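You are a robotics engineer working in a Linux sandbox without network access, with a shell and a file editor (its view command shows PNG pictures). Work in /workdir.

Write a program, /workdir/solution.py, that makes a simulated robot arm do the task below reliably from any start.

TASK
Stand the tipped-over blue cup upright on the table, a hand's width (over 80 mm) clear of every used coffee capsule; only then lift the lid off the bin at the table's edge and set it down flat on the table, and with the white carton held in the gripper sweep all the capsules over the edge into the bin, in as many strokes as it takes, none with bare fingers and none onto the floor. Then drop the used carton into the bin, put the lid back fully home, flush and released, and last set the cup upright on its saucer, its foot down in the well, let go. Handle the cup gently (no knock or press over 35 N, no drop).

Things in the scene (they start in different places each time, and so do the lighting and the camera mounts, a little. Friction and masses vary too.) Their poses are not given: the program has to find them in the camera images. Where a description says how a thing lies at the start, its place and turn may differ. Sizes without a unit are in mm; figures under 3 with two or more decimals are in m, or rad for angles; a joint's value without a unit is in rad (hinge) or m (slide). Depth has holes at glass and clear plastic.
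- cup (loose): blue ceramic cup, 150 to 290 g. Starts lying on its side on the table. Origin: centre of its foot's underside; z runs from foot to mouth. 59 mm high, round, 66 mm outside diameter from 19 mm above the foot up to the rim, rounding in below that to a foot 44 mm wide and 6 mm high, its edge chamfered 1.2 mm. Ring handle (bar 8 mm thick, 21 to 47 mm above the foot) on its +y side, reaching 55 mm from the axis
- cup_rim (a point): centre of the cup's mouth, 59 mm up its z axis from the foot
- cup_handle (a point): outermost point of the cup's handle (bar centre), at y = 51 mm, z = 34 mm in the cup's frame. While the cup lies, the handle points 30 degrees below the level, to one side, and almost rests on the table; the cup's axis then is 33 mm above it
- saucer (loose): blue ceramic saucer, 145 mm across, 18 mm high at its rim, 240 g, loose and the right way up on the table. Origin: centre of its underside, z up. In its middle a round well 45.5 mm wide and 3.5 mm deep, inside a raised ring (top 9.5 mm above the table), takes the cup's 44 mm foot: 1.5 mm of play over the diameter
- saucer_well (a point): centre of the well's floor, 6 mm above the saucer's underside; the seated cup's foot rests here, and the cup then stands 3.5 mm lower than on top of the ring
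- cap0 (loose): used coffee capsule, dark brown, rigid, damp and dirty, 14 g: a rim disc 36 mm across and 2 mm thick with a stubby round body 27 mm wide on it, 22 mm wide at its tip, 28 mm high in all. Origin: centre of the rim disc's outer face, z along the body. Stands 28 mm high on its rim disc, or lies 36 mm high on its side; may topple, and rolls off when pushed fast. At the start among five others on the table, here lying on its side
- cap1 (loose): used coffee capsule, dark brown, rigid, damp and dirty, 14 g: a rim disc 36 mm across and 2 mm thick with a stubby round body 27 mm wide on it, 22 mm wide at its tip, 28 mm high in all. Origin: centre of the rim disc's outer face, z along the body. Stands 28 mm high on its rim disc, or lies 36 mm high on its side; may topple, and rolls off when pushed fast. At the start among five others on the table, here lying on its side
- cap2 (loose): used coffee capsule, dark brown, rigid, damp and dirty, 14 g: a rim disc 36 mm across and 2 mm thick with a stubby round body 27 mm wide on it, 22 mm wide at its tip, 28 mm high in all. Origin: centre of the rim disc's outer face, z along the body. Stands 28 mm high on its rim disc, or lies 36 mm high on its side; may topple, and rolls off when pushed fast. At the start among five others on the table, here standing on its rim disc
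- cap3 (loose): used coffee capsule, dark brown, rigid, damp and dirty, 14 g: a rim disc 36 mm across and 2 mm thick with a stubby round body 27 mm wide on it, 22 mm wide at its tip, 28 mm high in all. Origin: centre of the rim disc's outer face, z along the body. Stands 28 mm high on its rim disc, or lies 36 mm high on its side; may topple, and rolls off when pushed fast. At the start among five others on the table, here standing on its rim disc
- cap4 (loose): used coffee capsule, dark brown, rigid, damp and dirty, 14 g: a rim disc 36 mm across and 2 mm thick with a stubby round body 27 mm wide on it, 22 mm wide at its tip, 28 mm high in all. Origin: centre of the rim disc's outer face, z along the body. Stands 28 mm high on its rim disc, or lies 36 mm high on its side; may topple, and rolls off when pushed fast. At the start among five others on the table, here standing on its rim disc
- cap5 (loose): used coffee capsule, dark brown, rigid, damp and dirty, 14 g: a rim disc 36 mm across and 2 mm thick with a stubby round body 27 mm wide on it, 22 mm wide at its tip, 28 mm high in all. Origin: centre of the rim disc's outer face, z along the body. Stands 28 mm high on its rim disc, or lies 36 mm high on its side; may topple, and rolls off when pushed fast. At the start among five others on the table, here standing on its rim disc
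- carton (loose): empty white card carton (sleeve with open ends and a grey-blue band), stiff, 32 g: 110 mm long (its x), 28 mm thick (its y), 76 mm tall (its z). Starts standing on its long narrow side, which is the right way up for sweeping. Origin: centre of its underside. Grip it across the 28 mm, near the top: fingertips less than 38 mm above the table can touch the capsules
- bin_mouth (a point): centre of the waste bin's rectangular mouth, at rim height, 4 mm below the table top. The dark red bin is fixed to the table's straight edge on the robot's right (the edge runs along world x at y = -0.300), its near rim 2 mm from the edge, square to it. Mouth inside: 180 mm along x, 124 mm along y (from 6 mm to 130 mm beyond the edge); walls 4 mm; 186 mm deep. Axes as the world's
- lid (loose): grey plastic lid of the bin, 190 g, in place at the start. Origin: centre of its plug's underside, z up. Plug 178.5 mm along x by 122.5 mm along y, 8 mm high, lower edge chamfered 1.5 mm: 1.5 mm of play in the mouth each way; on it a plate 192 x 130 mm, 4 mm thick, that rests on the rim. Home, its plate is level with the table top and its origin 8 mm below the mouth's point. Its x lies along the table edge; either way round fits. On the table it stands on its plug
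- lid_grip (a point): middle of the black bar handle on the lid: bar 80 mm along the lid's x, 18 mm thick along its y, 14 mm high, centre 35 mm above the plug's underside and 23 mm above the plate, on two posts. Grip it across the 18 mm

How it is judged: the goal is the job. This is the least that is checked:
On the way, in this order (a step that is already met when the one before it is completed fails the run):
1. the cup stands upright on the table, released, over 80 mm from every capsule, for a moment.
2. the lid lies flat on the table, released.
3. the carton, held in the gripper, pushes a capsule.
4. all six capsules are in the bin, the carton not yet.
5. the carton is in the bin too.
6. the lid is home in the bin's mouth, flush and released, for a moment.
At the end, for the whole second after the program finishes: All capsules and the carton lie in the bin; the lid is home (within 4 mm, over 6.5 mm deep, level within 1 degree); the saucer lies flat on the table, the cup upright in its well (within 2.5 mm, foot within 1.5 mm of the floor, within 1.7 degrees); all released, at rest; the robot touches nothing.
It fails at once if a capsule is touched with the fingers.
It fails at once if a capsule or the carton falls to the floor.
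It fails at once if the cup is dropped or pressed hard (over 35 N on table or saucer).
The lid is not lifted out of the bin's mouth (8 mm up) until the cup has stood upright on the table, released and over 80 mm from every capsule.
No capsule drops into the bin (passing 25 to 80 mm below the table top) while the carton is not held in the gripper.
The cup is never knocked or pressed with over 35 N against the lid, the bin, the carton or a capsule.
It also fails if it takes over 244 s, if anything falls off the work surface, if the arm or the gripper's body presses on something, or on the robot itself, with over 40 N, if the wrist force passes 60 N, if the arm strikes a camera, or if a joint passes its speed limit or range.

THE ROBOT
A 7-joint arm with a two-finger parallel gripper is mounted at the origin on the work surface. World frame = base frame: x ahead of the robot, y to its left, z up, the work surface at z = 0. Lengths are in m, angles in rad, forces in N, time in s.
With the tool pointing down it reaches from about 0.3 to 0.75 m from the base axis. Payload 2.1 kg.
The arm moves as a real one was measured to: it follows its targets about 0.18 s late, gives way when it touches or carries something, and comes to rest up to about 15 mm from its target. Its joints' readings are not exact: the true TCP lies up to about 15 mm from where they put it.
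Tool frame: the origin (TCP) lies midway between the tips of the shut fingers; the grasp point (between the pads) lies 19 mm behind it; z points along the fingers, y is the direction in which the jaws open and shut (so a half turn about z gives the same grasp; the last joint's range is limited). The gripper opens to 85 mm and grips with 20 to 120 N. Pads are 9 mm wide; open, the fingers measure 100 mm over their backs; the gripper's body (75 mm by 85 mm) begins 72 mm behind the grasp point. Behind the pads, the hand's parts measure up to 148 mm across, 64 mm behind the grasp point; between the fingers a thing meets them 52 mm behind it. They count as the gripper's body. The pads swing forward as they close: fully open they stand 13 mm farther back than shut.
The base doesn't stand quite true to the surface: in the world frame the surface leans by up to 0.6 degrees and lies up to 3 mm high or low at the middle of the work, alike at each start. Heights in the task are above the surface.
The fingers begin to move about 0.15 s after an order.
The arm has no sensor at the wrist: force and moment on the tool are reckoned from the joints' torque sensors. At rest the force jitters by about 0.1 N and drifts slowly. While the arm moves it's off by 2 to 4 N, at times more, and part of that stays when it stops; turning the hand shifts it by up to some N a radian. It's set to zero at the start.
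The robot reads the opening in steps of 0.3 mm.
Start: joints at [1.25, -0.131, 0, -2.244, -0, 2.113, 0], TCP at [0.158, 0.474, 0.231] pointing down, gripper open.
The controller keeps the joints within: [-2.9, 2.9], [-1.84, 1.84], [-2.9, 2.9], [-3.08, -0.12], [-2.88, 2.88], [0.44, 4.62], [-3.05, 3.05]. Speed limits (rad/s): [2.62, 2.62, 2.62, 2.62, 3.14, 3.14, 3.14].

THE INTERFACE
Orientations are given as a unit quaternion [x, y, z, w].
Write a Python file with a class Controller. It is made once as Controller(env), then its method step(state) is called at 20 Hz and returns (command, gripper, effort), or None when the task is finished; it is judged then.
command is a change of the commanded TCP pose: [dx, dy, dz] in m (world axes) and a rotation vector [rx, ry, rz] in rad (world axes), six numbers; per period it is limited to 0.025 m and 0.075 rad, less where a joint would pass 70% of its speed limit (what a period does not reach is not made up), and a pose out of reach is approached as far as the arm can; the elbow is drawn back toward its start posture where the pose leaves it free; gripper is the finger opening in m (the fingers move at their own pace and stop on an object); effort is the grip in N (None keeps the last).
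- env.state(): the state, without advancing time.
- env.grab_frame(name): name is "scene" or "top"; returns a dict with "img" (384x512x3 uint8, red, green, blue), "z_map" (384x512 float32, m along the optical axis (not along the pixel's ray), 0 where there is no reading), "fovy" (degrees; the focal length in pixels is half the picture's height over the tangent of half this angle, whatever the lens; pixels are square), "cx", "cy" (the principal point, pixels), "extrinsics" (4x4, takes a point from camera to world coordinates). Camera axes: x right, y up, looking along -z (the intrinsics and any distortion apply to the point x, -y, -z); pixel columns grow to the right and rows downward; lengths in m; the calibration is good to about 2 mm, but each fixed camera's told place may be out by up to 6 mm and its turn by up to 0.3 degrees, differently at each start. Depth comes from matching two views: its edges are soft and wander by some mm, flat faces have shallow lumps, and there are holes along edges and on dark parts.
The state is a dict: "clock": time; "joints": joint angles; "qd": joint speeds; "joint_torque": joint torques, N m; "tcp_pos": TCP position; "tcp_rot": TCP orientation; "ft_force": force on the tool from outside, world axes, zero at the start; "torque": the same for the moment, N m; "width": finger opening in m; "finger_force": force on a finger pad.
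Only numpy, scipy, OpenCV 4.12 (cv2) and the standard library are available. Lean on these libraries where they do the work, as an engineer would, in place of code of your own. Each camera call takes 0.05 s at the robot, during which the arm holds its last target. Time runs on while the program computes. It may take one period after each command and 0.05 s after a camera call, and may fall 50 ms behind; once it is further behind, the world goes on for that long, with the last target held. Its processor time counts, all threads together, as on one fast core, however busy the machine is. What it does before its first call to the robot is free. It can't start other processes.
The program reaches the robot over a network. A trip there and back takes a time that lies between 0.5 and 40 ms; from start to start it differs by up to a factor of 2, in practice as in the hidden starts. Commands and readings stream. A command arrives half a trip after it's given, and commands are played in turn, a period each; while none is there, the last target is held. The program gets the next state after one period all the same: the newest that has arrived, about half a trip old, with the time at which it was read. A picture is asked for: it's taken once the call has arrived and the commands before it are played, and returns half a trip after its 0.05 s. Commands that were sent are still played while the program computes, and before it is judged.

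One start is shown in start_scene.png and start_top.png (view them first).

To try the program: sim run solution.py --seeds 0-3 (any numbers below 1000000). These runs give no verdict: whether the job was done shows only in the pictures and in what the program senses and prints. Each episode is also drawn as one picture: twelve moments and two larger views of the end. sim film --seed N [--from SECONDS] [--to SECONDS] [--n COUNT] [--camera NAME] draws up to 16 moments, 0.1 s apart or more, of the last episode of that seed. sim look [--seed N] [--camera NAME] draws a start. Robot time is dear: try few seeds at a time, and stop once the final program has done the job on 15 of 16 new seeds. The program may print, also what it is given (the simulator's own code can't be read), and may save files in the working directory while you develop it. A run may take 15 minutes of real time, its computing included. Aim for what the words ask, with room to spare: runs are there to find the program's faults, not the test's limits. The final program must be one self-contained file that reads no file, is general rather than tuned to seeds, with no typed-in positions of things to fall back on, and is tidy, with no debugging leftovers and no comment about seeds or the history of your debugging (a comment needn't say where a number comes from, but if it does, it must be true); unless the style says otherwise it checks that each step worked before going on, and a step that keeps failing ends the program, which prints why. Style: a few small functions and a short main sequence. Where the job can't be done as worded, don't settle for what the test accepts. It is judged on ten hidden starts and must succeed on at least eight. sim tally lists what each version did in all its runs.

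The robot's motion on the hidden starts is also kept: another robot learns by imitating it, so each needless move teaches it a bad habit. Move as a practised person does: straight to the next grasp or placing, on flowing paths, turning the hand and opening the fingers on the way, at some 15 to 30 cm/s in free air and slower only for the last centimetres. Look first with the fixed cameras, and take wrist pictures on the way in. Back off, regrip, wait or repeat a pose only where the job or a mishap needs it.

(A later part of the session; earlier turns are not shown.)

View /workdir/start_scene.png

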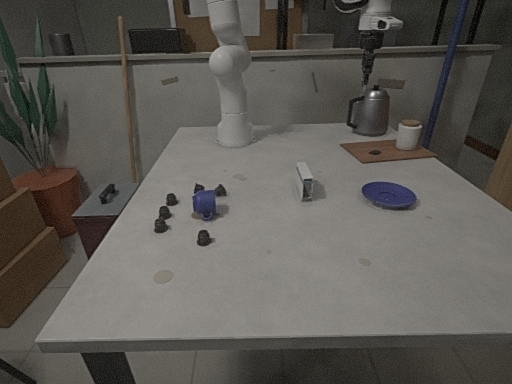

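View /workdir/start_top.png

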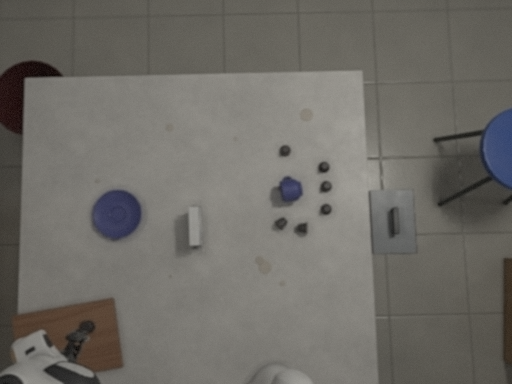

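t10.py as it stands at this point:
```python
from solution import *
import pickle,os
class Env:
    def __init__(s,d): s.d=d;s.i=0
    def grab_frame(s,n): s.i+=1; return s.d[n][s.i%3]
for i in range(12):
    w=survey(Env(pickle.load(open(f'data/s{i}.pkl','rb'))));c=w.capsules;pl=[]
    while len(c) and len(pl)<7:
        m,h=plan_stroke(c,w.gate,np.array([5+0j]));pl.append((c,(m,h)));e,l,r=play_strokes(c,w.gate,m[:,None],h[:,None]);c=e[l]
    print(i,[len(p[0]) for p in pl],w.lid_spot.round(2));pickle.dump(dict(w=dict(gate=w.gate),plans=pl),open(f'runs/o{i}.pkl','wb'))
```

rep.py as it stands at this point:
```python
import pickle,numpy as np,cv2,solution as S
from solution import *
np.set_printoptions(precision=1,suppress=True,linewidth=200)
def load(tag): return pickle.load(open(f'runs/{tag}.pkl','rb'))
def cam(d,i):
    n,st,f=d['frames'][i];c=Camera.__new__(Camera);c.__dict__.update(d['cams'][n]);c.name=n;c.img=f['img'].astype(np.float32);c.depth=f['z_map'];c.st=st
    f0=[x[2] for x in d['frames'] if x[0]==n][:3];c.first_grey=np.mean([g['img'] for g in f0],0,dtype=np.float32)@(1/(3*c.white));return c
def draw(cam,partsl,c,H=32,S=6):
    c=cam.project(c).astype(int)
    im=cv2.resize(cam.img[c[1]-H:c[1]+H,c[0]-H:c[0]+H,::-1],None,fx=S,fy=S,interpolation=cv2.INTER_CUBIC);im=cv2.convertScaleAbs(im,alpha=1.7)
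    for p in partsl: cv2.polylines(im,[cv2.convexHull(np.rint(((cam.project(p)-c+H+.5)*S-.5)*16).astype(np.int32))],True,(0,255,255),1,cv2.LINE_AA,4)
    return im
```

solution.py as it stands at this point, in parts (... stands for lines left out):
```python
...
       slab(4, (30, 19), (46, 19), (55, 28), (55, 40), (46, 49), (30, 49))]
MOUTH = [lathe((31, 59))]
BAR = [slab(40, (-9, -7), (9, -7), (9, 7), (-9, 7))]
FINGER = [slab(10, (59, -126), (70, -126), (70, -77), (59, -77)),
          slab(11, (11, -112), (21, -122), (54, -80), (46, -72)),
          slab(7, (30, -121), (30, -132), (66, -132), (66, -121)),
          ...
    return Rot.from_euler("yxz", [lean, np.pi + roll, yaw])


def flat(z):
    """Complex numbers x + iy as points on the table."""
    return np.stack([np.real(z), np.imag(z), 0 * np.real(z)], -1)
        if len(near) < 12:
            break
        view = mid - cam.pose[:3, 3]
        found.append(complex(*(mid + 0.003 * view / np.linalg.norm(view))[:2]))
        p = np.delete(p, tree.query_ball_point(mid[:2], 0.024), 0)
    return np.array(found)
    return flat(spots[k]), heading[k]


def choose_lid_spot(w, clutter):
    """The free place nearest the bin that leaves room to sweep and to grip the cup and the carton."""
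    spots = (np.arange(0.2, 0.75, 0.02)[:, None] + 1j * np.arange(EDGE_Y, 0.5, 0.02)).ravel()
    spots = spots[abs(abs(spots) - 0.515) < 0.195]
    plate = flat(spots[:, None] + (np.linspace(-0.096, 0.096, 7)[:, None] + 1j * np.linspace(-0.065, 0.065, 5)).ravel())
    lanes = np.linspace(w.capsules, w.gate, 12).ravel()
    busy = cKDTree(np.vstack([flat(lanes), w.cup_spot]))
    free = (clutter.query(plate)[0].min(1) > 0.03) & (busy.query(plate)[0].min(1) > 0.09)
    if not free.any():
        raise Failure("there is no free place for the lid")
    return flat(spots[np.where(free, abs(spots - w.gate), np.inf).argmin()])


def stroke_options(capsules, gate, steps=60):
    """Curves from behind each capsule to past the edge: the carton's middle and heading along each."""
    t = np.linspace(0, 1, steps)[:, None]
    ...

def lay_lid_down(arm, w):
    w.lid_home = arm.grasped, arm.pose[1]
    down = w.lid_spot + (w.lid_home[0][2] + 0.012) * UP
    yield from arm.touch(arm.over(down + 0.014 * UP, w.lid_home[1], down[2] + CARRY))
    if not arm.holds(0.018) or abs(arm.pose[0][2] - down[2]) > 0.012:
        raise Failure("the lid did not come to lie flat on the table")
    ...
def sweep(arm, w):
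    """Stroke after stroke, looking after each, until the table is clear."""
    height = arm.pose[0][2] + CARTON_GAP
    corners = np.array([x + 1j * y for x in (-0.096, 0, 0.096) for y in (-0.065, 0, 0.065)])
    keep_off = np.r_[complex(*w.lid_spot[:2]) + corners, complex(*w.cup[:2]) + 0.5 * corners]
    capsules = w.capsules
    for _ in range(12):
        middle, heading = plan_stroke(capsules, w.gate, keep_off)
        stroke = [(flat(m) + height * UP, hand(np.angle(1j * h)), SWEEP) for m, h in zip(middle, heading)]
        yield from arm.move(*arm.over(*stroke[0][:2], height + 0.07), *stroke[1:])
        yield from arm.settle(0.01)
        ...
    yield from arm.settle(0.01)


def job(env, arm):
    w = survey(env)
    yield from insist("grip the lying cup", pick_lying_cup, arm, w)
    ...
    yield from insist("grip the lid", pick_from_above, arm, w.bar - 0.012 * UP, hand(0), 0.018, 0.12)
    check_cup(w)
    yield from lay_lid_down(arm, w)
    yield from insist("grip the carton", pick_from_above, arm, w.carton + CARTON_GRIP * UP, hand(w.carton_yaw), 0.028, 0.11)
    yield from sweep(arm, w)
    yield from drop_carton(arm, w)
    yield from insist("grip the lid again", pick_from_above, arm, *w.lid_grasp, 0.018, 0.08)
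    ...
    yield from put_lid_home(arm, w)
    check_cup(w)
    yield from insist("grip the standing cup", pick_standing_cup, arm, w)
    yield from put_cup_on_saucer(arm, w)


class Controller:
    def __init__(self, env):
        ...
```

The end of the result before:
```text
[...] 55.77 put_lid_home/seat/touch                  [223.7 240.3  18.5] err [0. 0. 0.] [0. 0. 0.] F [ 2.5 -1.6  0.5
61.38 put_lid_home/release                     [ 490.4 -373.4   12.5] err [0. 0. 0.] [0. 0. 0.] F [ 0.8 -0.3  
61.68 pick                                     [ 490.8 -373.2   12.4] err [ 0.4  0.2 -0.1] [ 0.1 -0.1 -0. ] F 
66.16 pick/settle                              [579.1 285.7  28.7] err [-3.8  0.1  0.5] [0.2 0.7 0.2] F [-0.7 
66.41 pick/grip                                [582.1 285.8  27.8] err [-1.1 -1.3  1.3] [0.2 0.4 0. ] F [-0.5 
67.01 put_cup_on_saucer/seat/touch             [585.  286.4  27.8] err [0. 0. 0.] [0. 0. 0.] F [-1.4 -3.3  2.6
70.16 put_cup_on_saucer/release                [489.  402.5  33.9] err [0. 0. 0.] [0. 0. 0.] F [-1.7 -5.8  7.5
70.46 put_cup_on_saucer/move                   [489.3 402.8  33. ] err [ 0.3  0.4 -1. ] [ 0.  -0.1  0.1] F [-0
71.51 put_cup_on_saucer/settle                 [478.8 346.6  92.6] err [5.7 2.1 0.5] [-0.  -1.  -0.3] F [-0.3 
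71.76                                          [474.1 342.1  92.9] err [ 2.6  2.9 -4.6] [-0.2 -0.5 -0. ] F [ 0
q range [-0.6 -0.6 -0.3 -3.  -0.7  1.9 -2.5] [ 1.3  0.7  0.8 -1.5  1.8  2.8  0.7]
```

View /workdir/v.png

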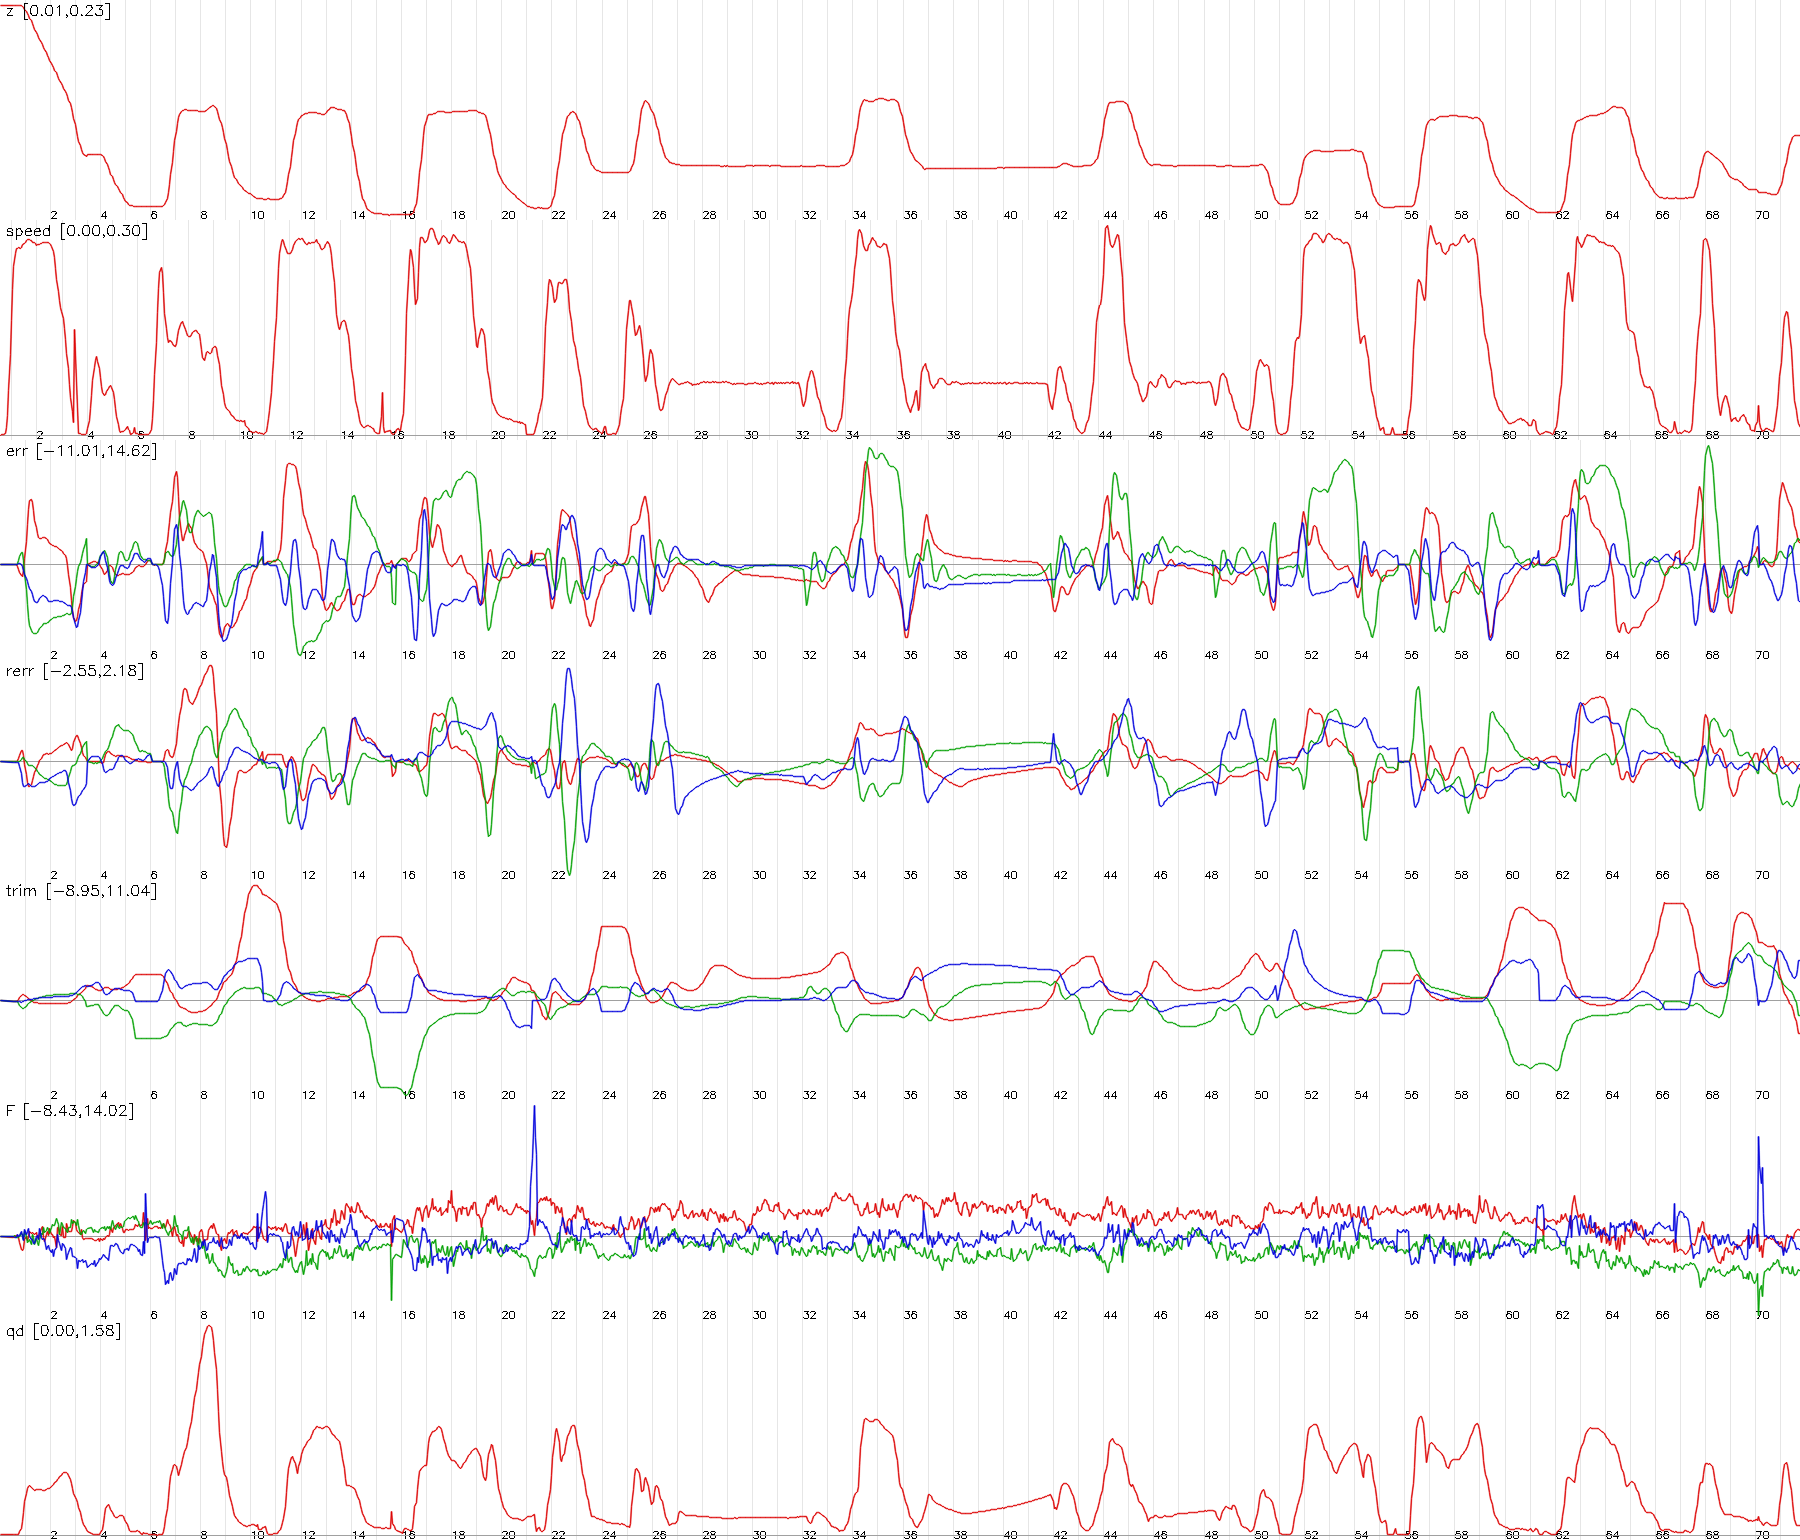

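```bash
cd /workdir; python3 - <<'E'
s=open('solution.py').read()
def rep(a,b):
    global s
    assert a in s,a
    s=s.replace(a,b)
def between(a,b,new):
    global s
    i=s.index(a);j=s.index(b,i);s=s[:i]+new+s[j:]
between("def choose_lid_spot(","def stroke_options",'''def choose_lid_spot(w, clutter):
    """The free place nearest the bin that leaves room to sweep and to grip the cup."""
    spots = (np.arange(0.2, 0.75, 0.01)[:, None] + 1j * np.arange(EDGE_Y, 0.5, 0.01)).ravel()
    spots = spots[(abs(spots) > 0.325) & (abs(spots) < 0.71)]
    busy = cKDTree(np.vstack([flat(np.linspace(w.capsules, w.gate, 12).ravel()), w.cup_spot]))
    for tree, room in ((busy, 0.085), (clutter, 0.028)):
        gaps = tree.query(flat(spots[:, None] + LID_PLATE), distance_upper_bound=room)[0]
        spots = spots[np.isinf(gaps).all(1)]
    if not len(spots):
        raise Failure("there is no free place for the lid")
    return flat(spots[abs(spots - w.gate).argmin()])


''')
rep("FINGER = [","LID_PLATE = (np.linspace(-0.096, 0.096, 5)[:, None] + 1j * np.linspace(-0.065, 0.065, 4)).ravel()\nFINGER = [")
rep('''    corners = np.array([x + 1j * y for x in (-0.096, 0, 0.096) for y in (-0.065, 0, 0.065)])
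    keep_off = np.r_[complex(*w.lid_spot[:2]) + corners, complex(*w.cup[:2]) + 0.5 * corners]
''','''    keep_off = np.r_[spot(w.lid_spot) + LID_PLATE, spot(w.cup) + 0.5 * LID_PLATE]
''')
import re
s=re.sub(r"complex\(\*(w\.\w+|rough)\[:2\]\)",r"spot(\1)",s)
rep("complex(*(mid + 0.003 * view / np.linalg.norm(view))[:2])","spot(mid + 0.003 * view / np.linalg.norm(view))")
rep('''def flat(z):''','''def spot(point):
    """A point's place on the table as the complex number x + iy."""
    return complex(point[0], point[1])


def flat(z):''')
rep('''    down = w.lid_spot + (w.lid_home[0][2] + 0.012) * UP
''','''    w.skew = (arm.grasped - w.bar) * [0, 1, 0]  # the bar has shown how far off the upright hand is
    down = w.lid_spot + w.skew + (arm.grasped[2] + 0.012) * UP
''')
rep("flat(m) + height * UP, hand","flat(m) + w.skew + height * UP, hand")
rep('''    yield from insist("grip the carton", pick_from_above, arm, w.carton + CARTON_GRIP * UP, hand(w.carton_yaw), 0.028, 0.11)
''','''    carton = w.carton + w.skew + CARTON_GRIP * UP
    yield from insist("grip the carton", pick_from_above, arm, carton, hand(w.carton_yaw), 0.028, 0.11)
''')
rep('''    yield from put_cup_on_saucer(arm, w)
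''','''    yield from put_cup_on_saucer(arm, w)
    check_saucer(w)
''')
rep('''def job(env''','''def check_saucer(w):
    w.scene.look()
    if (abs(w.scene.cloud() - w.saucer - 0.05 * UP) < [0.045, 0.045, 0.02]).all(-1).sum() < 80:
        raise Failure("the cup is not on the saucer")


def job(env''')
open('solution.py','w').write(s)
E
OMP_NUM_THREADS=1 python3 t6.py | cut -c1-70; python3 t10.py | cut -c1-30 | tr '\n' ' '; rm runs/o*; python3 -c "
from rep import *
for t in '217822656 219661551 219670821 219679928 219673387'.split():
    d=load(t);c=cam(d,-1);print((abs(c.cloud() - d['w']['saucer'] - 0.05 * UP) < [0.045, 0.045, 0.02]).all(-1).sum())"; cat solution.py
```

```text
0 0.75 0.05 yaw 100 1 [ 0.52  -0.356  0.023] 6 6 [ -2.-2.j  -2.-0.j  -
1 0.74 0.05 yaw 70 1 [ 0.504 -0.367  0.023] 6 6 [-0.-1.j -6.+3.j -2.-1
2 0.79 0.05 yaw 92 1 [ 0.532 -0.372  0.023] 6 7 [  3. -2.j  -1. -0.j  
3 0.7 0.07 yaw 54 1 [ 0.551 -0.366  0.023] 6 6 [ 3.+2.j -3.-2.j -0.+2.
4 0.74 0.07 yaw 74 1 [ 0.483 -0.368  0.023] 6 6 [ 0.+4.j  5.-1.j -1.+0
5 0.76 0.06 yaw 84 1 [ 0.49  -0.369  0.023] 6 6 [1.-1.j 2.+1.j 2.-2.j 
6 0.7 0.06 yaw 86 1 [ 0.548 -0.369  0.023] 6 6 [ 2.-1.j  0.-2.j -1.-3.
7 0.59 0.05 yaw 82 1 [ 0.516 -0.37   0.023] 6 6 [-1.-2.j  2.-2.j -1.+2
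8 0.76 0.06 yaw 96 1 [ 0.482 -0.367  0.023] 6 6 [-6.+1.j -3.+4.j -2.-3
9 0.69 0.05 yaw 106 1 [ 0.547 -0.367  0.023] 6 6 [-0.-1.j  1.-1.j -1.-
10 0.73 0.06 yaw 94 1 [ 0.499 -0.368  0.023] 6 6 [ 1.+1.j -2.-1.j  2.+
11 0.71 0.05 yaw 60 1 [ 0.496 -0.365  0.023] 6 6 [1.+3.j 1.-1.j 1.+1.j
0 [6, 3, 1] [ 0.31 -0.18  0.   1 [6, 3, 1] [0.66 0.02 0.  ] 2 [6, 3, 1] [ 0.28 -0.2   0.   3 [6, 3] [ 0.3  -0.19  0.  ] 4 [6, 3, 1] [0.28 0.17 0.  ] 5 [6, 3] [ 0.27 -0.19  0.  ] 6 [6, 3] [ 0.31 -0.2   0.  ] 7 [6, 3, 1] [ 0.28 -0.2   0.   8 [6, 3] [ 0.27 -0.19  0.  ] 9 [6, 3] [ 0.31 -0.19  0.  ] 10 [6, 3] [ 0.3  -0.19  0.  ] 11 [6, 3, 2] [ 0.27 -0.19  0.  379
355
441
408
416
"""Stand the cup up, sweep the capsules into the bin, close the bin, put the cup on its saucer.

Positions are in the levelled top camera's frame, with the table top at z = 0.
The job is a generator that yields once per control period.
"""
from collections import deque
from types import SimpleNamespace

import cv2
import numpy as np
from scipy.ndimage import convolve1d, map_coordinates
from scipy.optimize import least_squares
from scipy.spatial import cKDTree
from scipy.spatial.transform import Rotation as Rot, Slerp

DT = 0.05
UP = np.array([0.0, 0.0, 1.0])
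EDGE_Y = -0.300                     # the table edge that carries the bin
MOUTH_FROM_EDGE, MOUTH_HALF = 0.068, 0.090
FAST, NEAR, SWEEP, CREEP = 0.28, 0.10, 0.075, 0.02  # m/s
TURN = 0.9                          # rad/s
OPEN, AJAR = 0.085, 0.056           # finger openings
CARRY = 0.10                        # lift that clears everything on the table
PRESS = 4.0                         # N, when setting a thing down
CUP_GRIP, CUP_EFFORT = 0.038, 30     # the pads hold the cup this far above its foot, with so many N
CARTON_GRIP, CARTON_GAP = 0.054, 0.007  # fingertips above its underside; underside above the table
# Servo gains and trim limit, for position and for turn
GAIN_P, GAIN_I, GAIN_D, TRIM_LIMIT = np.repeat([(0.45, 0.35), (4.5, 3), (0.6, 0), (0.02, 0.06)], 3, axis=1)


class Failure(Exception):
    """A step cannot be done."""


# ---------------------------------------------------------------- shapes (convex parts, given in mm)

def lathe(*profile):
    """Points of a round part, from (radius, z) pairs."""
    a = np.linspace(0, 2 * np.pi, 32, endpoint=False)
    return np.vstack([np.c_[r * np.cos(a), r * np.sin(a), z + 0 * a] for r, z in profile]) / 1000


def slab(half_x, *outline):
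    """Points of a flat part, from its (y, z) outline."""
    return np.array([(x, y, z) for x in (-half_x, half_x) for y, z in outline]) / 1000


SAUCER = [lathe((72.5, 18), (72.5, 15), (40, 0))]
CUP = [lathe((21, 0), (22, 6)), lathe((22, 6), (28, 11), (33, 19), (33, 59)),
       slab(4, (30, 19), (46, 19), (55, 28), (55, 40), (46, 49), (30, 49))]
MOUTH = [lathe((31, 59))]
BAR = [slab(40, (-9, -7), (9, -7), (9, 7), (-9, 7))]
LID_PLATE = (np.linspace(-0.096, 0.096, 5)[:, None] + 1j * np.linspace(-0.065, 0.065, 4)).ravel()
FINGER = [slab(10, (59, -126), (70, -126), (70, -77), (59, -77)),
          slab(11, (11, -112), (21, -122), (54, -80), (46, -72)),
          slab(7, (30, -121), (30, -132), (66, -132), (66, -121)),
          slab(6, (44, -78), (56, -78), (53, -41), (44, -41)),
          slab(4.5, (42.5, -13), (48, -13), (50, -50), (42.5, -50))]
OPEN_HAND = [lathe((35, -143), (35, -185)), slab(9, (-35, -145), (35, -145), (34, -94), (-34, -94)),
             *FINGER, *(part * [1, -1, 1] for part in FINGER)]


def place(parts, pos, rot=Rot.identity()):
    return [rot.apply(part) + pos for part in parts]


def lying(yaw, side):
    """Turn of a lying cup whose mouth faces `yaw`, its handle to the right (+1) or left (-1)."""
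    return Rot.from_euler("zyz", [-np.pi / 2 - side * np.pi / 3, np.pi / 2, yaw])


def hand(yaw, lean=0.0, roll=0.0):
    """Tool turn: pointing down, leaning towards the direction `yaw`, jaws across that direction."""
    return Rot.from_euler("yxz", [lean, np.pi + roll, yaw])


def spot(point):
    """A point's place on the table as the complex number x + iy."""
    return complex(point[0], point[1])


def flat(z):
    """Complex numbers x + iy as points on the table."""
    return np.stack([np.real(z), np.imag(z), 0 * np.real(z)], -1)


# ---------------------------------------------------------------- seeing

class Camera:
    """A fixed camera, levelled on the table, and its latest picture."""

    def __init__(self, env, name):
        self.env, self.name = env, name
        frame = self.look(3)
        self.pose = np.array(frame["extrinsics"], float)
        self.centre = np.array([frame["cx"], frame["cy"]])
        self.focal = len(self.depth) / 2 / np.tan(np.radians(frame["fovy"]) / 2)
        self.level()
        self.white = np.median(self.img[abs(self.cloud()[..., 2]) < 0.003], 0)
        self.first_grey = self.grey()

    def look(self, count=1):
        frames = [self.env.grab_frame(self.name) for _ in range(count)]
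        depths = np.array([f["z_map"] for f in frames])
        self.img = np.mean([f["img"] for f in frames], 0, dtype=np.float32)
        self.depth = depths.sum(0) / np.maximum((depths > 0).sum(0), 1).astype(np.float32)
        return frames[0]

    def level(self):
        p = self.cloud()[::3, ::3].reshape(-1, 3)
        p = p[(abs(p[:, 2]) < 0.03) & (p[:, 1] > EDGE_Y + 0.02) & (p[:, 0] > 0.2) & (np.hypot(*p.T[:2]) < 0.9)]
        for _ in range(4):
            mid, normal = p.mean(0), np.linalg.eigh(np.cov(p.T))[1][:, 0]
            off = (p - mid) @ normal
            p = p[abs(off) < 2.2 * off.std()]
        turn = Rot.align_vectors([UP], [normal * np.sign(normal[2])])[0].as_matrix()
        self.pose[:3] = turn @ self.pose[:3]
        self.pose[:3, 3] += mid * [1, 1, 0] - turn @ mid

    def project(self, p):
        q = (p - self.pose[:3, 3]) @ self.pose[:3, :3]
        return self.centre + self.focal * q[..., :2] / q[..., 2:] * [-1, 1]

    def ray(self, uv):
        return ((uv - self.centre) / self.focal * [1, -1]) @ self.pose[:3, :2].T - self.pose[:3, 2]

    def at_height(self, uv, z):
        d = self.ray(uv)
        return self.pose[:3, 3] + d * (z - self.pose[2, 3]) / d[..., 2:]

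    def cloud(self):
        """A point per pixel; pixels without a reading land on the camera itself."""
        v, u = np.indices(self.depth.shape)
        return self.pose[:3, 3] + self.ray(np.dstack([u, v])) * self.depth[..., None]

    def grey(self):
        """Brightness, the table's being 1."""
        return self.img @ (1 / (3 * self.white))

    def blueness(self):
        return self.img @ (np.float32([-0.5, -0.5, 1]) / self.white)

    def china(self):
        """+1 on the dark blue ceramic, -1 elsewhere."""
        return np.clip(np.minimum((self.blueness() - 0.04) / 0.02, (0.72 - self.grey()) / 0.1), -1, 1)

    def edges(self):
        """Positive just inside the outline of a dark thing, negative just outside."""
        return cv2.Laplacian(cv2.GaussianBlur(np.sqrt(self.grey()), (0, 0), 0.8), -1)


def coverage(cam, cue, parts, reach):
    """Sum of `cue` under the parts' silhouette, for each shift of up to `reach` pixels."""
    outlines = [cam.project(part) for part in parts]
    low = np.floor(np.vstack(outlines).min(0)).astype(int) - 2
    w, h = np.ceil(np.vstack(outlines).max(0)).astype(int) + 3 - low
    fine = np.zeros((4 * h, 4 * w), np.uint8)
    for uv in outlines:
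        cv2.fillConvexPoly(fine, cv2.convexHull(np.rint((uv - low) * 64 + 24).astype(np.int32)), 255, shift=4)
    shape = cv2.resize(fine, (w, h), interpolation=cv2.INTER_AREA) / np.float32(255)
    window = cv2.getRectSubPix(cue, (w + 2 * reach, h + 2 * reach), (low[0] + (w - 1) / 2, low[1] + (h - 1) / 2))
    return cv2.matchTemplate(window, shape, cv2.TM_CCORR)


def slide(cam, cue, parts, pos, rot=Rot.identity(), reaches=(4, 2, 2)):
    """Slide a shape level over the table until it fits the picture; returns its place and score."""
    for reach in reaches:
        score = coverage(cam, cue, place(parts, pos, rot), reach)
        i, j = np.add(cv2.minMaxLoc(score[1:-1, 1:-1])[3], 1)
        a, b, c = np.array([score[j, i - 1:i + 2], score[j - 1:j + 2, i]]).T
        between = np.clip((a - c) / (2 * np.minimum(a - 2 * b + c, -1e-6)), -1, 1)
        pos = cam.at_height(cam.project(pos) + [i, j] + between - reach, pos[2])
    return pos, float(score[j, i])


def centre_of_rim(cam, pos, radius, height):
    """Centre of a dark round thing: a circle through the steepest point on each spoke, shadows outvoted."""
    spokes = flat(np.exp(1j * np.radians(range(0, 360, 5))))
    outward = np.linspace(-0.006, 0.006, 61)
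    shade = np.sqrt(cv2.GaussianBlur(cam.grey(), (0, 0), 0.7))
    for _ in range(2):
        uv = cam.project(pos + height * UP + spokes[:, None] * (radius + outward)[:, None])
        slope = np.gradient(map_coordinates(shade, [uv[..., 1], uv[..., 0]], order=2), axis=1)
        found, weight = outward[slope.argmax(1)], np.clip(slope.max(1) / np.median(slope.max(1)), 0, 1)
        fit = least_squares(lambda xy: weight * (spokes[:, :2] @ xy - found) * 1000, [0, 0], loss="cauchy", f_scale=0.7)
        pos = pos + [*fit.x, 0]
    return pos


def blobs(cam, points, mask, least):
    """Point sets of the mask's patches, largest first."""
    count, labels, stats, _ = cv2.connectedComponentsWithStats(mask.astype(np.uint8))
    found = [points[(labels == k) & (cam.depth > 0)] for k in range(1, count) if stats[k, 4] >= least]
    return sorted(found, key=len, reverse=True)


def in_reach(points):
    return (points[..., 0] > 0.25) & (np.hypot(points[..., 0], points[..., 1]) < 0.85)


def find_china(top, points):
    """The saucer's place, and roughly the middle of the cup."""
    found = blobs(top, points, (top.blueness() > 0.12) & in_reach(points) & (points[..., 1] > EDGE_Y), 150)
    if len(found) < 2:
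        raise Failure("the cup and the saucer are not both in view")
    saucer, cup = (np.median(p, 0) * [1, 1, 0] for p in found[:2])
    return slide(top, top.edges(), SAUCER, saucer)[0], cup + 0.033 * UP


def find_lying_cup(top, scene, guess):
    """Grip point, mouth direction and handle side. Also brings the two cameras to agree on the cup."""
    cams, parts = (top, scene), place(CUP, -0.03 * UP)

    def best(cues, starts, turns, reaches):
        fits = {t: [slide(c, q, parts, p, lying(*t), reaches) for c, q, p in zip(cams, cues, starts)] for t in turns}
        turn = max(fits, key=lambda t: fits[t][0][1] + fits[t][1][1])
        return turn, [fit[0] for fit in fits[turn]]

    turns = [(yaw, side) for yaw in np.radians(range(-180, 180, 20)) for side in (1, -1)]
    (yaw, side), seen = best([c.china() + 10 * c.edges() for c in cams], [guess, guess], turns, (7,))
    turns = [(yaw + step, side) for step in np.radians(range(-18, 19, 2))]
    (yaw, side), seen = best([c.edges() for c in cams], seen, turns, (2, 2))
    scene.pose[:3, 3] += seen[0] - seen[1]
    return seen[0] + lying(yaw, side).apply((CUP_GRIP - 0.03) * UP), yaw, side


def find_lid_bar(top, points):
    """Middle of the bar of the lid in its home."""
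    out = EDGE_Y - points[..., 1]
    bar = points[(abs(out - MOUTH_FROM_EDGE) < 0.03) & (abs(points[..., 2] - 0.028) < 0.015)]
    if len(bar) < 20:
        raise Failure("the lid's handle is not in view")
    return slide(top, top.edges(), BAR, np.r_[np.median(bar, 0)[:2], 0.023])[0]


def find_carton(top, points):
    """Middle of the standing carton's underside and the direction of its length."""
    tall = (abs(points[..., 2] - 0.07) < 0.025) & in_reach(points) & (top.grey() > 0.6) & (top.blueness() < 0.12)
    for p in blobs(top, points, tall, 120):
        spread, axes = np.linalg.eigh(np.cov(p[:, :2].T))
        if 0.024 < np.sqrt(spread[1]) < 0.042:
            return p.mean(0) * [1, 1, 0], np.arctan(axes[1, 1] / axes[0, 1])
    raise Failure("the carton is not in view")


def find_capsules(cam, edge, *others):
    """Capsules as complex numbers: peaks of dark points at their height, outside (place, half size) boxes."""
    p = cam.cloud()
    p = p[(abs(p[..., 2] - 0.028) < 0.014) & (cam.grey() < 0.62) & in_reach(p) & (p[..., 1] > edge - 0.015)]
    for centre, half in others:
        p = p[(abs(p[:, :2] - centre[:2]) > half).any(1)]
    found = []
    while len(p):
        tree = cKDTree(p[:, :2])
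        mid = p[tree.query_ball_point(p[:, :2], 0.013, return_length=True).argmax()]
        for _ in range(3):
            near = tree.query_ball_point(mid[:2], 0.017)
            mid = p[near].mean(0)
        if len(near) < 12:
            break
        view = mid - cam.pose[:3, 3]
        found.append(spot(mid + 0.003 * view / np.linalg.norm(view)))
        p = np.delete(p, tree.query_ball_point(mid[:2], 0.024), 0)
    return np.array(found)


def find_hand(top, scene, pos, rot):
    """True TCP: the top camera gives its line of sight, the scene camera its height on that line."""
    above, ahead = (np.clip((0.62 - c.grey() / np.maximum(c.first_grey, 0.1)) / 0.2, -1, 1) * (c.first_grey > 0.55)
                    + 5 * c.edges() for c in (top, scene))
    for _ in range(2):
        pos, score = slide(top, above, OPEN_HAND, pos, rot, (10, 2))
        line = np.array([top.at_height(top.project(pos), z) for z in pos[2] + np.linspace(-0.025, 0.025, 101)])
        shifts = (scene.project(line) - scene.project(pos) + 14).T[::-1]
        scores = map_coordinates(coverage(scene, ahead, place(OPEN_HAND, pos, rot), 14), shifts)
        pos = line[scores.argmax()]
    if min(score, scores.max()) < 150:
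        raise Failure("the cameras do not see the hand")
    return pos


def survey(env):
    """Find everything, and choose where the cup and the lid will wait."""
    top, scene = Camera(env, "top"), Camera(env, "scene")
    w, points = SimpleNamespace(top=top, scene=scene), top.cloud()
    w.saucer, cup = find_china(top, points)
    w.cup, w.cup_yaw, w.cup_side = find_lying_cup(top, scene, cup)
    w.flip = Rot.from_euler("z", np.pi * (np.cos(w.cup_yaw - 0.3) < -0.6))  # keeps the last joint in range
    w.bar = find_lid_bar(top, points)
    w.gate = complex(w.bar[0], w.bar[1] + MOUTH_FROM_EDGE)  # middle of the table edge along the bin
    w.carton, w.carton_yaw = find_carton(top, points)
    w.capsules = find_capsules(top, w.gate.imag, (cup, 0.058), (w.saucer, 0.085), (w.carton, (0.068, 0.05)))
    if not len(w.capsules):
        raise Failure("no capsule is in view")
    uneven = abs(cv2.medianBlur(points[..., 2].astype(np.float32), 5)) > 0.010
< truncated lines 313-399 >
...d any capsule")
    middle, heading, room = middle[:, usable], heading[:, usable], room[usable]
    ends, left, risk = play_strokes(capsules, gate, middle, heading)
    cost = risk + (left * (1 + 3 * abs(ends - gate))).sum(1) + 60 * np.maximum(0.036 - room, 0)
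    tips = np.concatenate([middle + heading * (0.029 + side) for side in (0.06j, -0.06j)])
    cost += 25 * peril(tips, gate).max(0)
    cost += abs(np.diff(middle, axis=0)).sum(0) + 0.6 * np.angle(1j * heading[0]) ** 2
    return middle[:, cost.argmin()], heading[:, cost.argmin()]


# ---------------------------------------------------------------- moving

def difference(a, b):
    """Pose a less pose b, as six numbers."""
    return np.r_[a[0] - b[0], (a[1] * b[1].inv()).as_rotvec()]


def shifted(pose, step):
    return pose[0] + step[:3], Rot.from_rotvec(step[3:]) * pose[1]


class Arm:
    """Leads the soft, late arm along a goal, trimming away friction and sag."""

    def __init__(self, state):
        self.state, self.offset = state, np.zeros(3)  # offset: true TCP less reported TCP
        self.sent, self.trim = self.pose, np.zeros(6)
        self.opening, self.effort, self.grasped = OPEN, None, None
        self.rest()

    @property
    def pose(self):
        return self.state["tcp_pos"] + self.offset, Rot.from_quat(self.state["tcp_rot"])

    def rest(self):
        """Make the present pose the goal, which lets go of any strain."""
        self.goal = self.expected = self.pose
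        self.recent = deque([self.goal] * 3, maxlen=3)
        self.speed, self.error, self.trimmed = np.zeros(6), np.zeros(6), np.ones(6)
        self.give = 0.0  # rate at which the trim fades, so that it does not lean on things

    def command(self):
        """The goal plus a PID term on the gap to a frictionless, unloaded model of the arm."""
        self.speed += DT * (42 * difference(self.recent[0], self.expected) - 8 * self.speed)
        self.expected = shifted(self.expected, DT * self.speed)
        self.recent.append(self.goal)
        error = difference(self.expected, self.pose) * self.trimmed
        change, self.error = (error - self.error) * self.trimmed, error
        calm = 1 / (1 + (np.linalg.norm(self.speed[:3]) / 0.055) ** 2)  # lag at speed is not worth trimming
        self.trim += DT * (calm * GAIN_I * error - (1.6 * (1 - calm) + self.give) * self.trim)
        self.trim = np.clip(self.trim, -TRIM_LIMIT, TRIM_LIMIT)
        pos, rot = shifted(self.goal, self.trim + GAIN_P * error + GAIN_D * change)
        step = difference((pos - self.offset, rot), self.sent)
        step /= max(1, np.linalg.norm(step[:3]) / 0.024, np.linalg.norm(step[3:]) / 0.072)
        self.sent = shifted(self.sent, step)
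        return step, self.opening, self.effort

    def move(self, *legs):
        """Pass smoothly through legs of (position, turn, speed), rounding the corners."""
        poses, times = [self.goal] + [leg[:2] for leg in legs], [0.0]
        for a, b, leg in zip(poses, poses[1:], legs):
            way, turn = np.linalg.norm(difference(b, a).reshape(2, 3), axis=1)
            times.append(times[-1] + max(way / leg[2], turn / TURN, 1e-3))
        t = np.clip(np.arange(-4 * DT, times[-1] + 7 * DT, DT), 0, times[-1])
        pos = np.transpose([np.interp(t, times, axis) for axis in np.transpose([p for p, _ in poses])])
        quat = Slerp(times, Rot.concatenate([r for _, r in poses]))(t).as_quat()
        quat[1:] *= np.cumprod(np.sign((quat[1:] * quat[:-1]).sum(1)))[:, None]
        for row in convolve1d(np.c_[pos, quat], np.hanning(15) / 7, axis=0, mode="nearest"):
            self.goal = row[:3], Rot.from_quat(row[3:])
            yield
            if np.linalg.norm(self.state["ft_force"]) > 25:
                raise Failure("the hand ran into something")

    def settle(self, within):
        for _ in range(30):
            before = self.pose[0]
            yield
            if np.linalg.norm(self.goal[0] - self.pose[0]) < within and np.linalg.norm(self.pose[0] - before) < 0.0006:
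                return

    def grip(self, width, effort):
        """Close softly on a thing, giving way to it; tells whether it has the expected width."""
        self.effort, self.trimmed, met = effort, np.zeros(6), self.pose[0]
        for self.opening in np.arange(width + 0.009, width - 0.015, -0.003):
            if self.state["width"] > width + 0.006:
                met = self.pose[0]  # where the hand was before it could drag the thing
            yield
        self.opening = 0.0
        for _ in range(4):
            yield
        self.rest()
        jaws = self.pose[1].apply([0, 1, 0])
        self.grasped = met + jaws * (jaws @ (self.pose[0] - met))  # TCP place that matches the thing as it lay
        return self.holds(width)

    def holds(self, width):
        return abs(self.state["width"] - width) < 0.005

    def release(self, opening):
        """Stop pressing and open; returns the pose in which the thing was left."""
        self.rest()
        self.opening, self.trim[2], held = opening, 0.0, self.state["width"]
        for _ in range(20):
            if self.state["width"] < held + 0.001:
                left = self.pose
            elif self.state["width"] > min(held + 0.015, opening - 0.002):
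                break
            yield
        return left

    def touch(self, legs):
        """Follow the legs, then creep down until the load rests; returns the force reading of free air."""
        (pos, rot, _), forces = legs[-1], deque(maxlen=20)
        for _ in self.move(*legs, (pos - 0.045 * UP, rot, CREEP)):
            yield
            forces.append(self.state["ft_force"][2])
            free, lag = np.median(forces), -self.error[2]
            creeping = np.linalg.norm((self.goal[0] - pos)[:2]) < 0.001 and self.goal[0][2] < pos[2] - 0.005
            if creeping and (lag > 0.008 or lag > 0.001 and min(forces[-1], forces[-2]) > free + 0.6 * PRESS):
                return free
        raise Failure("nothing is there to set the load on")

    def seat(self, pos, rot, depth, lift):
        """Carry the load over and set it into a recess, feeling round in a spiral if it stops on the brim."""
        free = yield from self.touch(self.over(pos + (depth + 0.019) * UP, rot, pos[2] + lift))
        centre, angle = self.pose[0], 0.0
        self.trimmed[2], self.give = 0, 2.5
        while self.pose[0][2] > pos[2] + 0.0016:
            radius = 0.0028 + 0.00035 * angle
            if radius > 0.010:
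                self.rest()
                return False
            angle += min(0.0007 / radius, 0.2)
            sink = np.clip(0.0002 * (free + PRESS - self.state["ft_force"][2]), -0.001, 0.001)
            self.goal = np.r_[centre[:2], self.goal[0][2] - sink] + flat(radius * np.exp(1j * angle)), rot
            yield
        return True

    def back(self, distance):
        """A leg that draws the fingers straight back."""
        pos, rot = self.goal
        return pos - rot.apply(distance * UP), rot, 0.18

    def over(self, pos, rot, height):
        """Legs that rise to `height`, cross over and come down to a pose."""
        here, turn = self.goal
        lift = min(here[2] + 0.025, height)
        return [(np.r_[here[:2], lift], turn, NEAR), (np.r_[here[:2], max(height, here[2])], turn, FAST),
                (np.r_[pos[:2], height], rot, FAST), (np.r_[pos[:2], min(pos[2] + 0.025, height)], rot, 0.18),
                (pos, rot, 0.055)]


# ---------------------------------------------------------------- the job

def insist(what, step, *args):
    """Try a step up to three times."""
    for _ in range(3):
        if (yield from step(*args)):
            return
        print("Did not manage to", what)
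    raise Failure("could not " + what)


def pick(arm, legs, opening, width, effort):
    """Follow the legs to a grasp and close; on a miss, open and back off."""
    start = arm.pose[0]
    for _ in arm.move(*legs):
        if np.linalg.norm(arm.pose[0] - start) > 0.07:  # clear of what was last let go
            arm.opening = opening
        yield
    yield from arm.settle(0.0025)
    if (yield from arm.grip(width, effort)):
        return True
    yield from arm.release(opening)
    yield from arm.move(arm.back(0.05))
    return False


def pick_from_above(arm, pos, rot, width, height):
    """Draw back from the last thing, cross over at `height` and grip the next."""
    away, turn, _ = back = arm.back(0.05)
    legs = [back, (np.r_[(away + 0.1 * (pos - away))[:2], height], turn, FAST),
            (np.r_[pos[:2], height], rot, FAST), (pos + 0.025 * UP, rot, 0.18), (pos, rot, 0.07)]
    return pick(arm, legs, AJAR, width, 45)


def pick_lying_cup(arm, w):
    """Come in at 45 degrees over the mouth, so that a quarter turn stands the cup up."""
    rot = hand(w.cup_yaw, -np.pi / 4, -0.17 * w.cup_side) * w.flip  # rolled a little off the handle
    along = rot.apply(UP)
    pos = w.cup + 0.021 * along
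    yield from arm.move((pos - 0.13 * along + 0.02 * UP, rot, FAST), (pos - 0.075 * along, rot, 0.18))
    yield from arm.settle(0.006)
    w.top.look()
    arm.state = w.top.env.state()
    w.scene.look()
    arm.offset = arm.offset + find_hand(w.top, w.scene, *arm.pose) - arm.pose[0]
    arm.rest()
    if (yield from pick(arm, [(pos - 0.045 * along, rot, NEAR), (pos, rot, 0.07)], OPEN, 0.066, CUP_EFFORT)):
        return True
    yield from arm.move((arm.goal[0] + 0.1 * UP - 0.1 * along, rot, FAST))
    w.top.look(2), w.scene.look(2)
    w.cup, w.cup_yaw, w.cup_side = find_lying_cup(w.top, w.scene, w.cup)
    return False


def stand_cup(arm, w):
    pos, rot = arm.pose
    upright = hand(w.heading, np.pi / 4) * w.flip
    down = w.cup_spot + CUP_GRIP * UP + (upright * rot.inv()).apply(pos - w.cup)
    yield from arm.touch(arm.over(down + 0.016 * UP, upright, down[2] + CARRY))
    if not arm.holds(0.066) or abs(arm.pose[0][2] - down[2]) > 0.012:
        raise Failure("the cup did not come to stand on the table")
    w.cup_grasp = yield from arm.release(OPEN)


def check_cup(w):
    """See that the cup stands clear of the capsules, and measure it and the saucer exactly."""
    w.top.look(2)
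    rough, covered = slide(w.top, w.top.china(), MOUTH, w.cup_spot, reaches=(12, 2))
    u, v = np.rint(w.top.project(rough + 0.059 * UP)).astype(int)
    hollow = np.median(w.top.cloud()[v - 3:v + 4, u - 3:u + 4, 2]) < 0.052
    if covered < 200 or not hollow or abs(w.capsules - spot(rough)).min() < 0.14:
        raise Failure("the cup does not stand where it was put")
    w.cup = centre_of_rim(w.top, rough, 0.0295, 0.059)
    w.saucer = centre_of_rim(w.top, w.saucer, 0.0718, 0.017)


def lay_lid_down(arm, w):
    w.lid_home = arm.grasped, arm.pose[1]
    w.skew = (arm.grasped - w.bar) * [0, 1, 0]  # the bar has shown how far off the upright hand is
    down = w.lid_spot + w.skew + (arm.grasped[2] + 0.012) * UP
    yield from arm.touch(arm.over(down + 0.014 * UP, w.lid_home[1], down[2] + CARRY))
    if not arm.holds(0.018) or abs(arm.pose[0][2] - down[2]) > 0.012:
        raise Failure("the lid did not come to lie flat on the table")
    w.lid_grasp = yield from arm.release(AJAR)


def sweep(arm, w):
    """Stroke after stroke, looking after each, until the table is clear."""
    height = arm.pose[0][2] + CARTON_GAP
    keep_off = np.r_[spot(w.lid_spot) + LID_PLATE, spot(w.cup) + 0.5 * LID_PLATE]
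    capsules = w.capsules
    for _ in range(12):
        middle, heading = plan_stroke(capsules, w.gate, keep_off)
        stroke = [(flat(m) + w.skew + height * UP, hand(np.angle(1j * h)), SWEEP) for m, h in zip(middle, heading)]
        yield from arm.move(*arm.over(*stroke[0][:2], height + 0.07), *stroke[1:])
        yield from arm.settle(0.01)
        if not arm.holds(0.028):
            raise Failure("the carton slipped out of the fingers")
        w.scene.look()
        capsules = find_capsules(w.scene, w.gate.imag, (w.lid_spot, (0.105, 0.075)), (w.cup, 0.09), (w.saucer, 0.1))
        if not len(capsules):
            return
    raise Failure("capsules are still on the table after twelve strokes")


def drop_carton(arm, w):
    above = np.r_[w.lid_home[0][:2], arm.goal[0][2]]
    yield from arm.move((above, hand(0), 0.15), (above - 0.04 * UP, hand(0), 0.15))
    yield from arm.release(AJAR)


def check_bin(w):
    w.top.look()
    p = w.top.cloud() - w.bar * [1, 1, 0]
    if (abs(p) < [0.07, 0.045, 0.03]).all(-1).sum() > 60:
        raise Failure("something sticks out of the bin")


def put_lid_home(arm, w):
    """Bring the lid back to the very pose it was lifted from."""
    regripped = (arm.grasped - w.lid_grasp[0]) * [1, 0, 1]  # across the bar the jaws centre it
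    home = w.lid_home[0] + regripped
    yield from insist("seat the lid", arm.seat, home, w.lid_home[1], 0.008, CARRY)
    yield from arm.release(AJAR)


def pick_standing_cup(arm, w):
    """Take the cup just as it was left."""
    (pos, rot), back = w.cup_grasp, arm.back(0.05)
    along = rot.apply(UP)
    legs = [back, (back[0] + 0.05 * UP, back[1], FAST), (pos - 0.11 * along + 0.02 * UP, rot, FAST),
            (pos - 0.05 * along, rot, 0.15), (pos, rot, 0.07)]
    return pick(arm, legs, OPEN, 0.066, CUP_EFFORT)


def put_cup_on_saucer(arm, w):
    pos, rot = w.cup_grasp
    jaws, regripped = rot.apply([0, 1, 0]), arm.grasped - pos
    well = pos + regripped - jaws * (jaws @ regripped) + w.saucer - w.cup + 0.006 * UP
    yield from insist("seat the cup", arm.seat, well, rot, 0.0035, 0.045)
    yield from arm.release(OPEN)
    yield from arm.move(arm.back(0.09))
    yield from arm.settle(0.01)


def check_saucer(w):
    w.scene.look()
    if (abs(w.scene.cloud() - w.saucer - 0.05 * UP) < [0.045, 0.045, 0.02]).all(-1).sum() < 80:
        raise Failure("the cup is not on the saucer")


def job(env, arm):
    w = survey(env)
    yield from insist("grip the lying cup", pick_lying_cup, arm, w)
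    yield from stand_cup(arm, w)
    yield from insist("grip the lid", pick_from_above, arm, w.bar - 0.012 * UP, hand(0), 0.018, 0.12)
    check_cup(w)
    yield from lay_lid_down(arm, w)
    carton = w.carton + w.skew + CARTON_GRIP * UP
    yield from insist("grip the carton", pick_from_above, arm, carton, hand(w.carton_yaw), 0.028, 0.11)
    yield from sweep(arm, w)
    yield from drop_carton(arm, w)
    yield from insist("grip the lid again", pick_from_above, arm, *w.lid_grasp, 0.018, 0.08)
    check_bin(w)
    yield from put_lid_home(arm, w)
    check_cup(w)
    yield from insist("grip the standing cup", pick_standing_cup, arm, w)
    yield from put_cup_on_saucer(arm, w)
    check_saucer(w)


class Controller:
    def __init__(self, env):
        self.arm = Arm(env.state())
        self.job = job(env, self.arm)

    def step(self, state):
        self.arm.state = state
        try:
            next(self.job)
        except StopIteration:
            return None
        except Failure as why:
            print("Stopped:", why)
            return None
        return self.arm.command()
```

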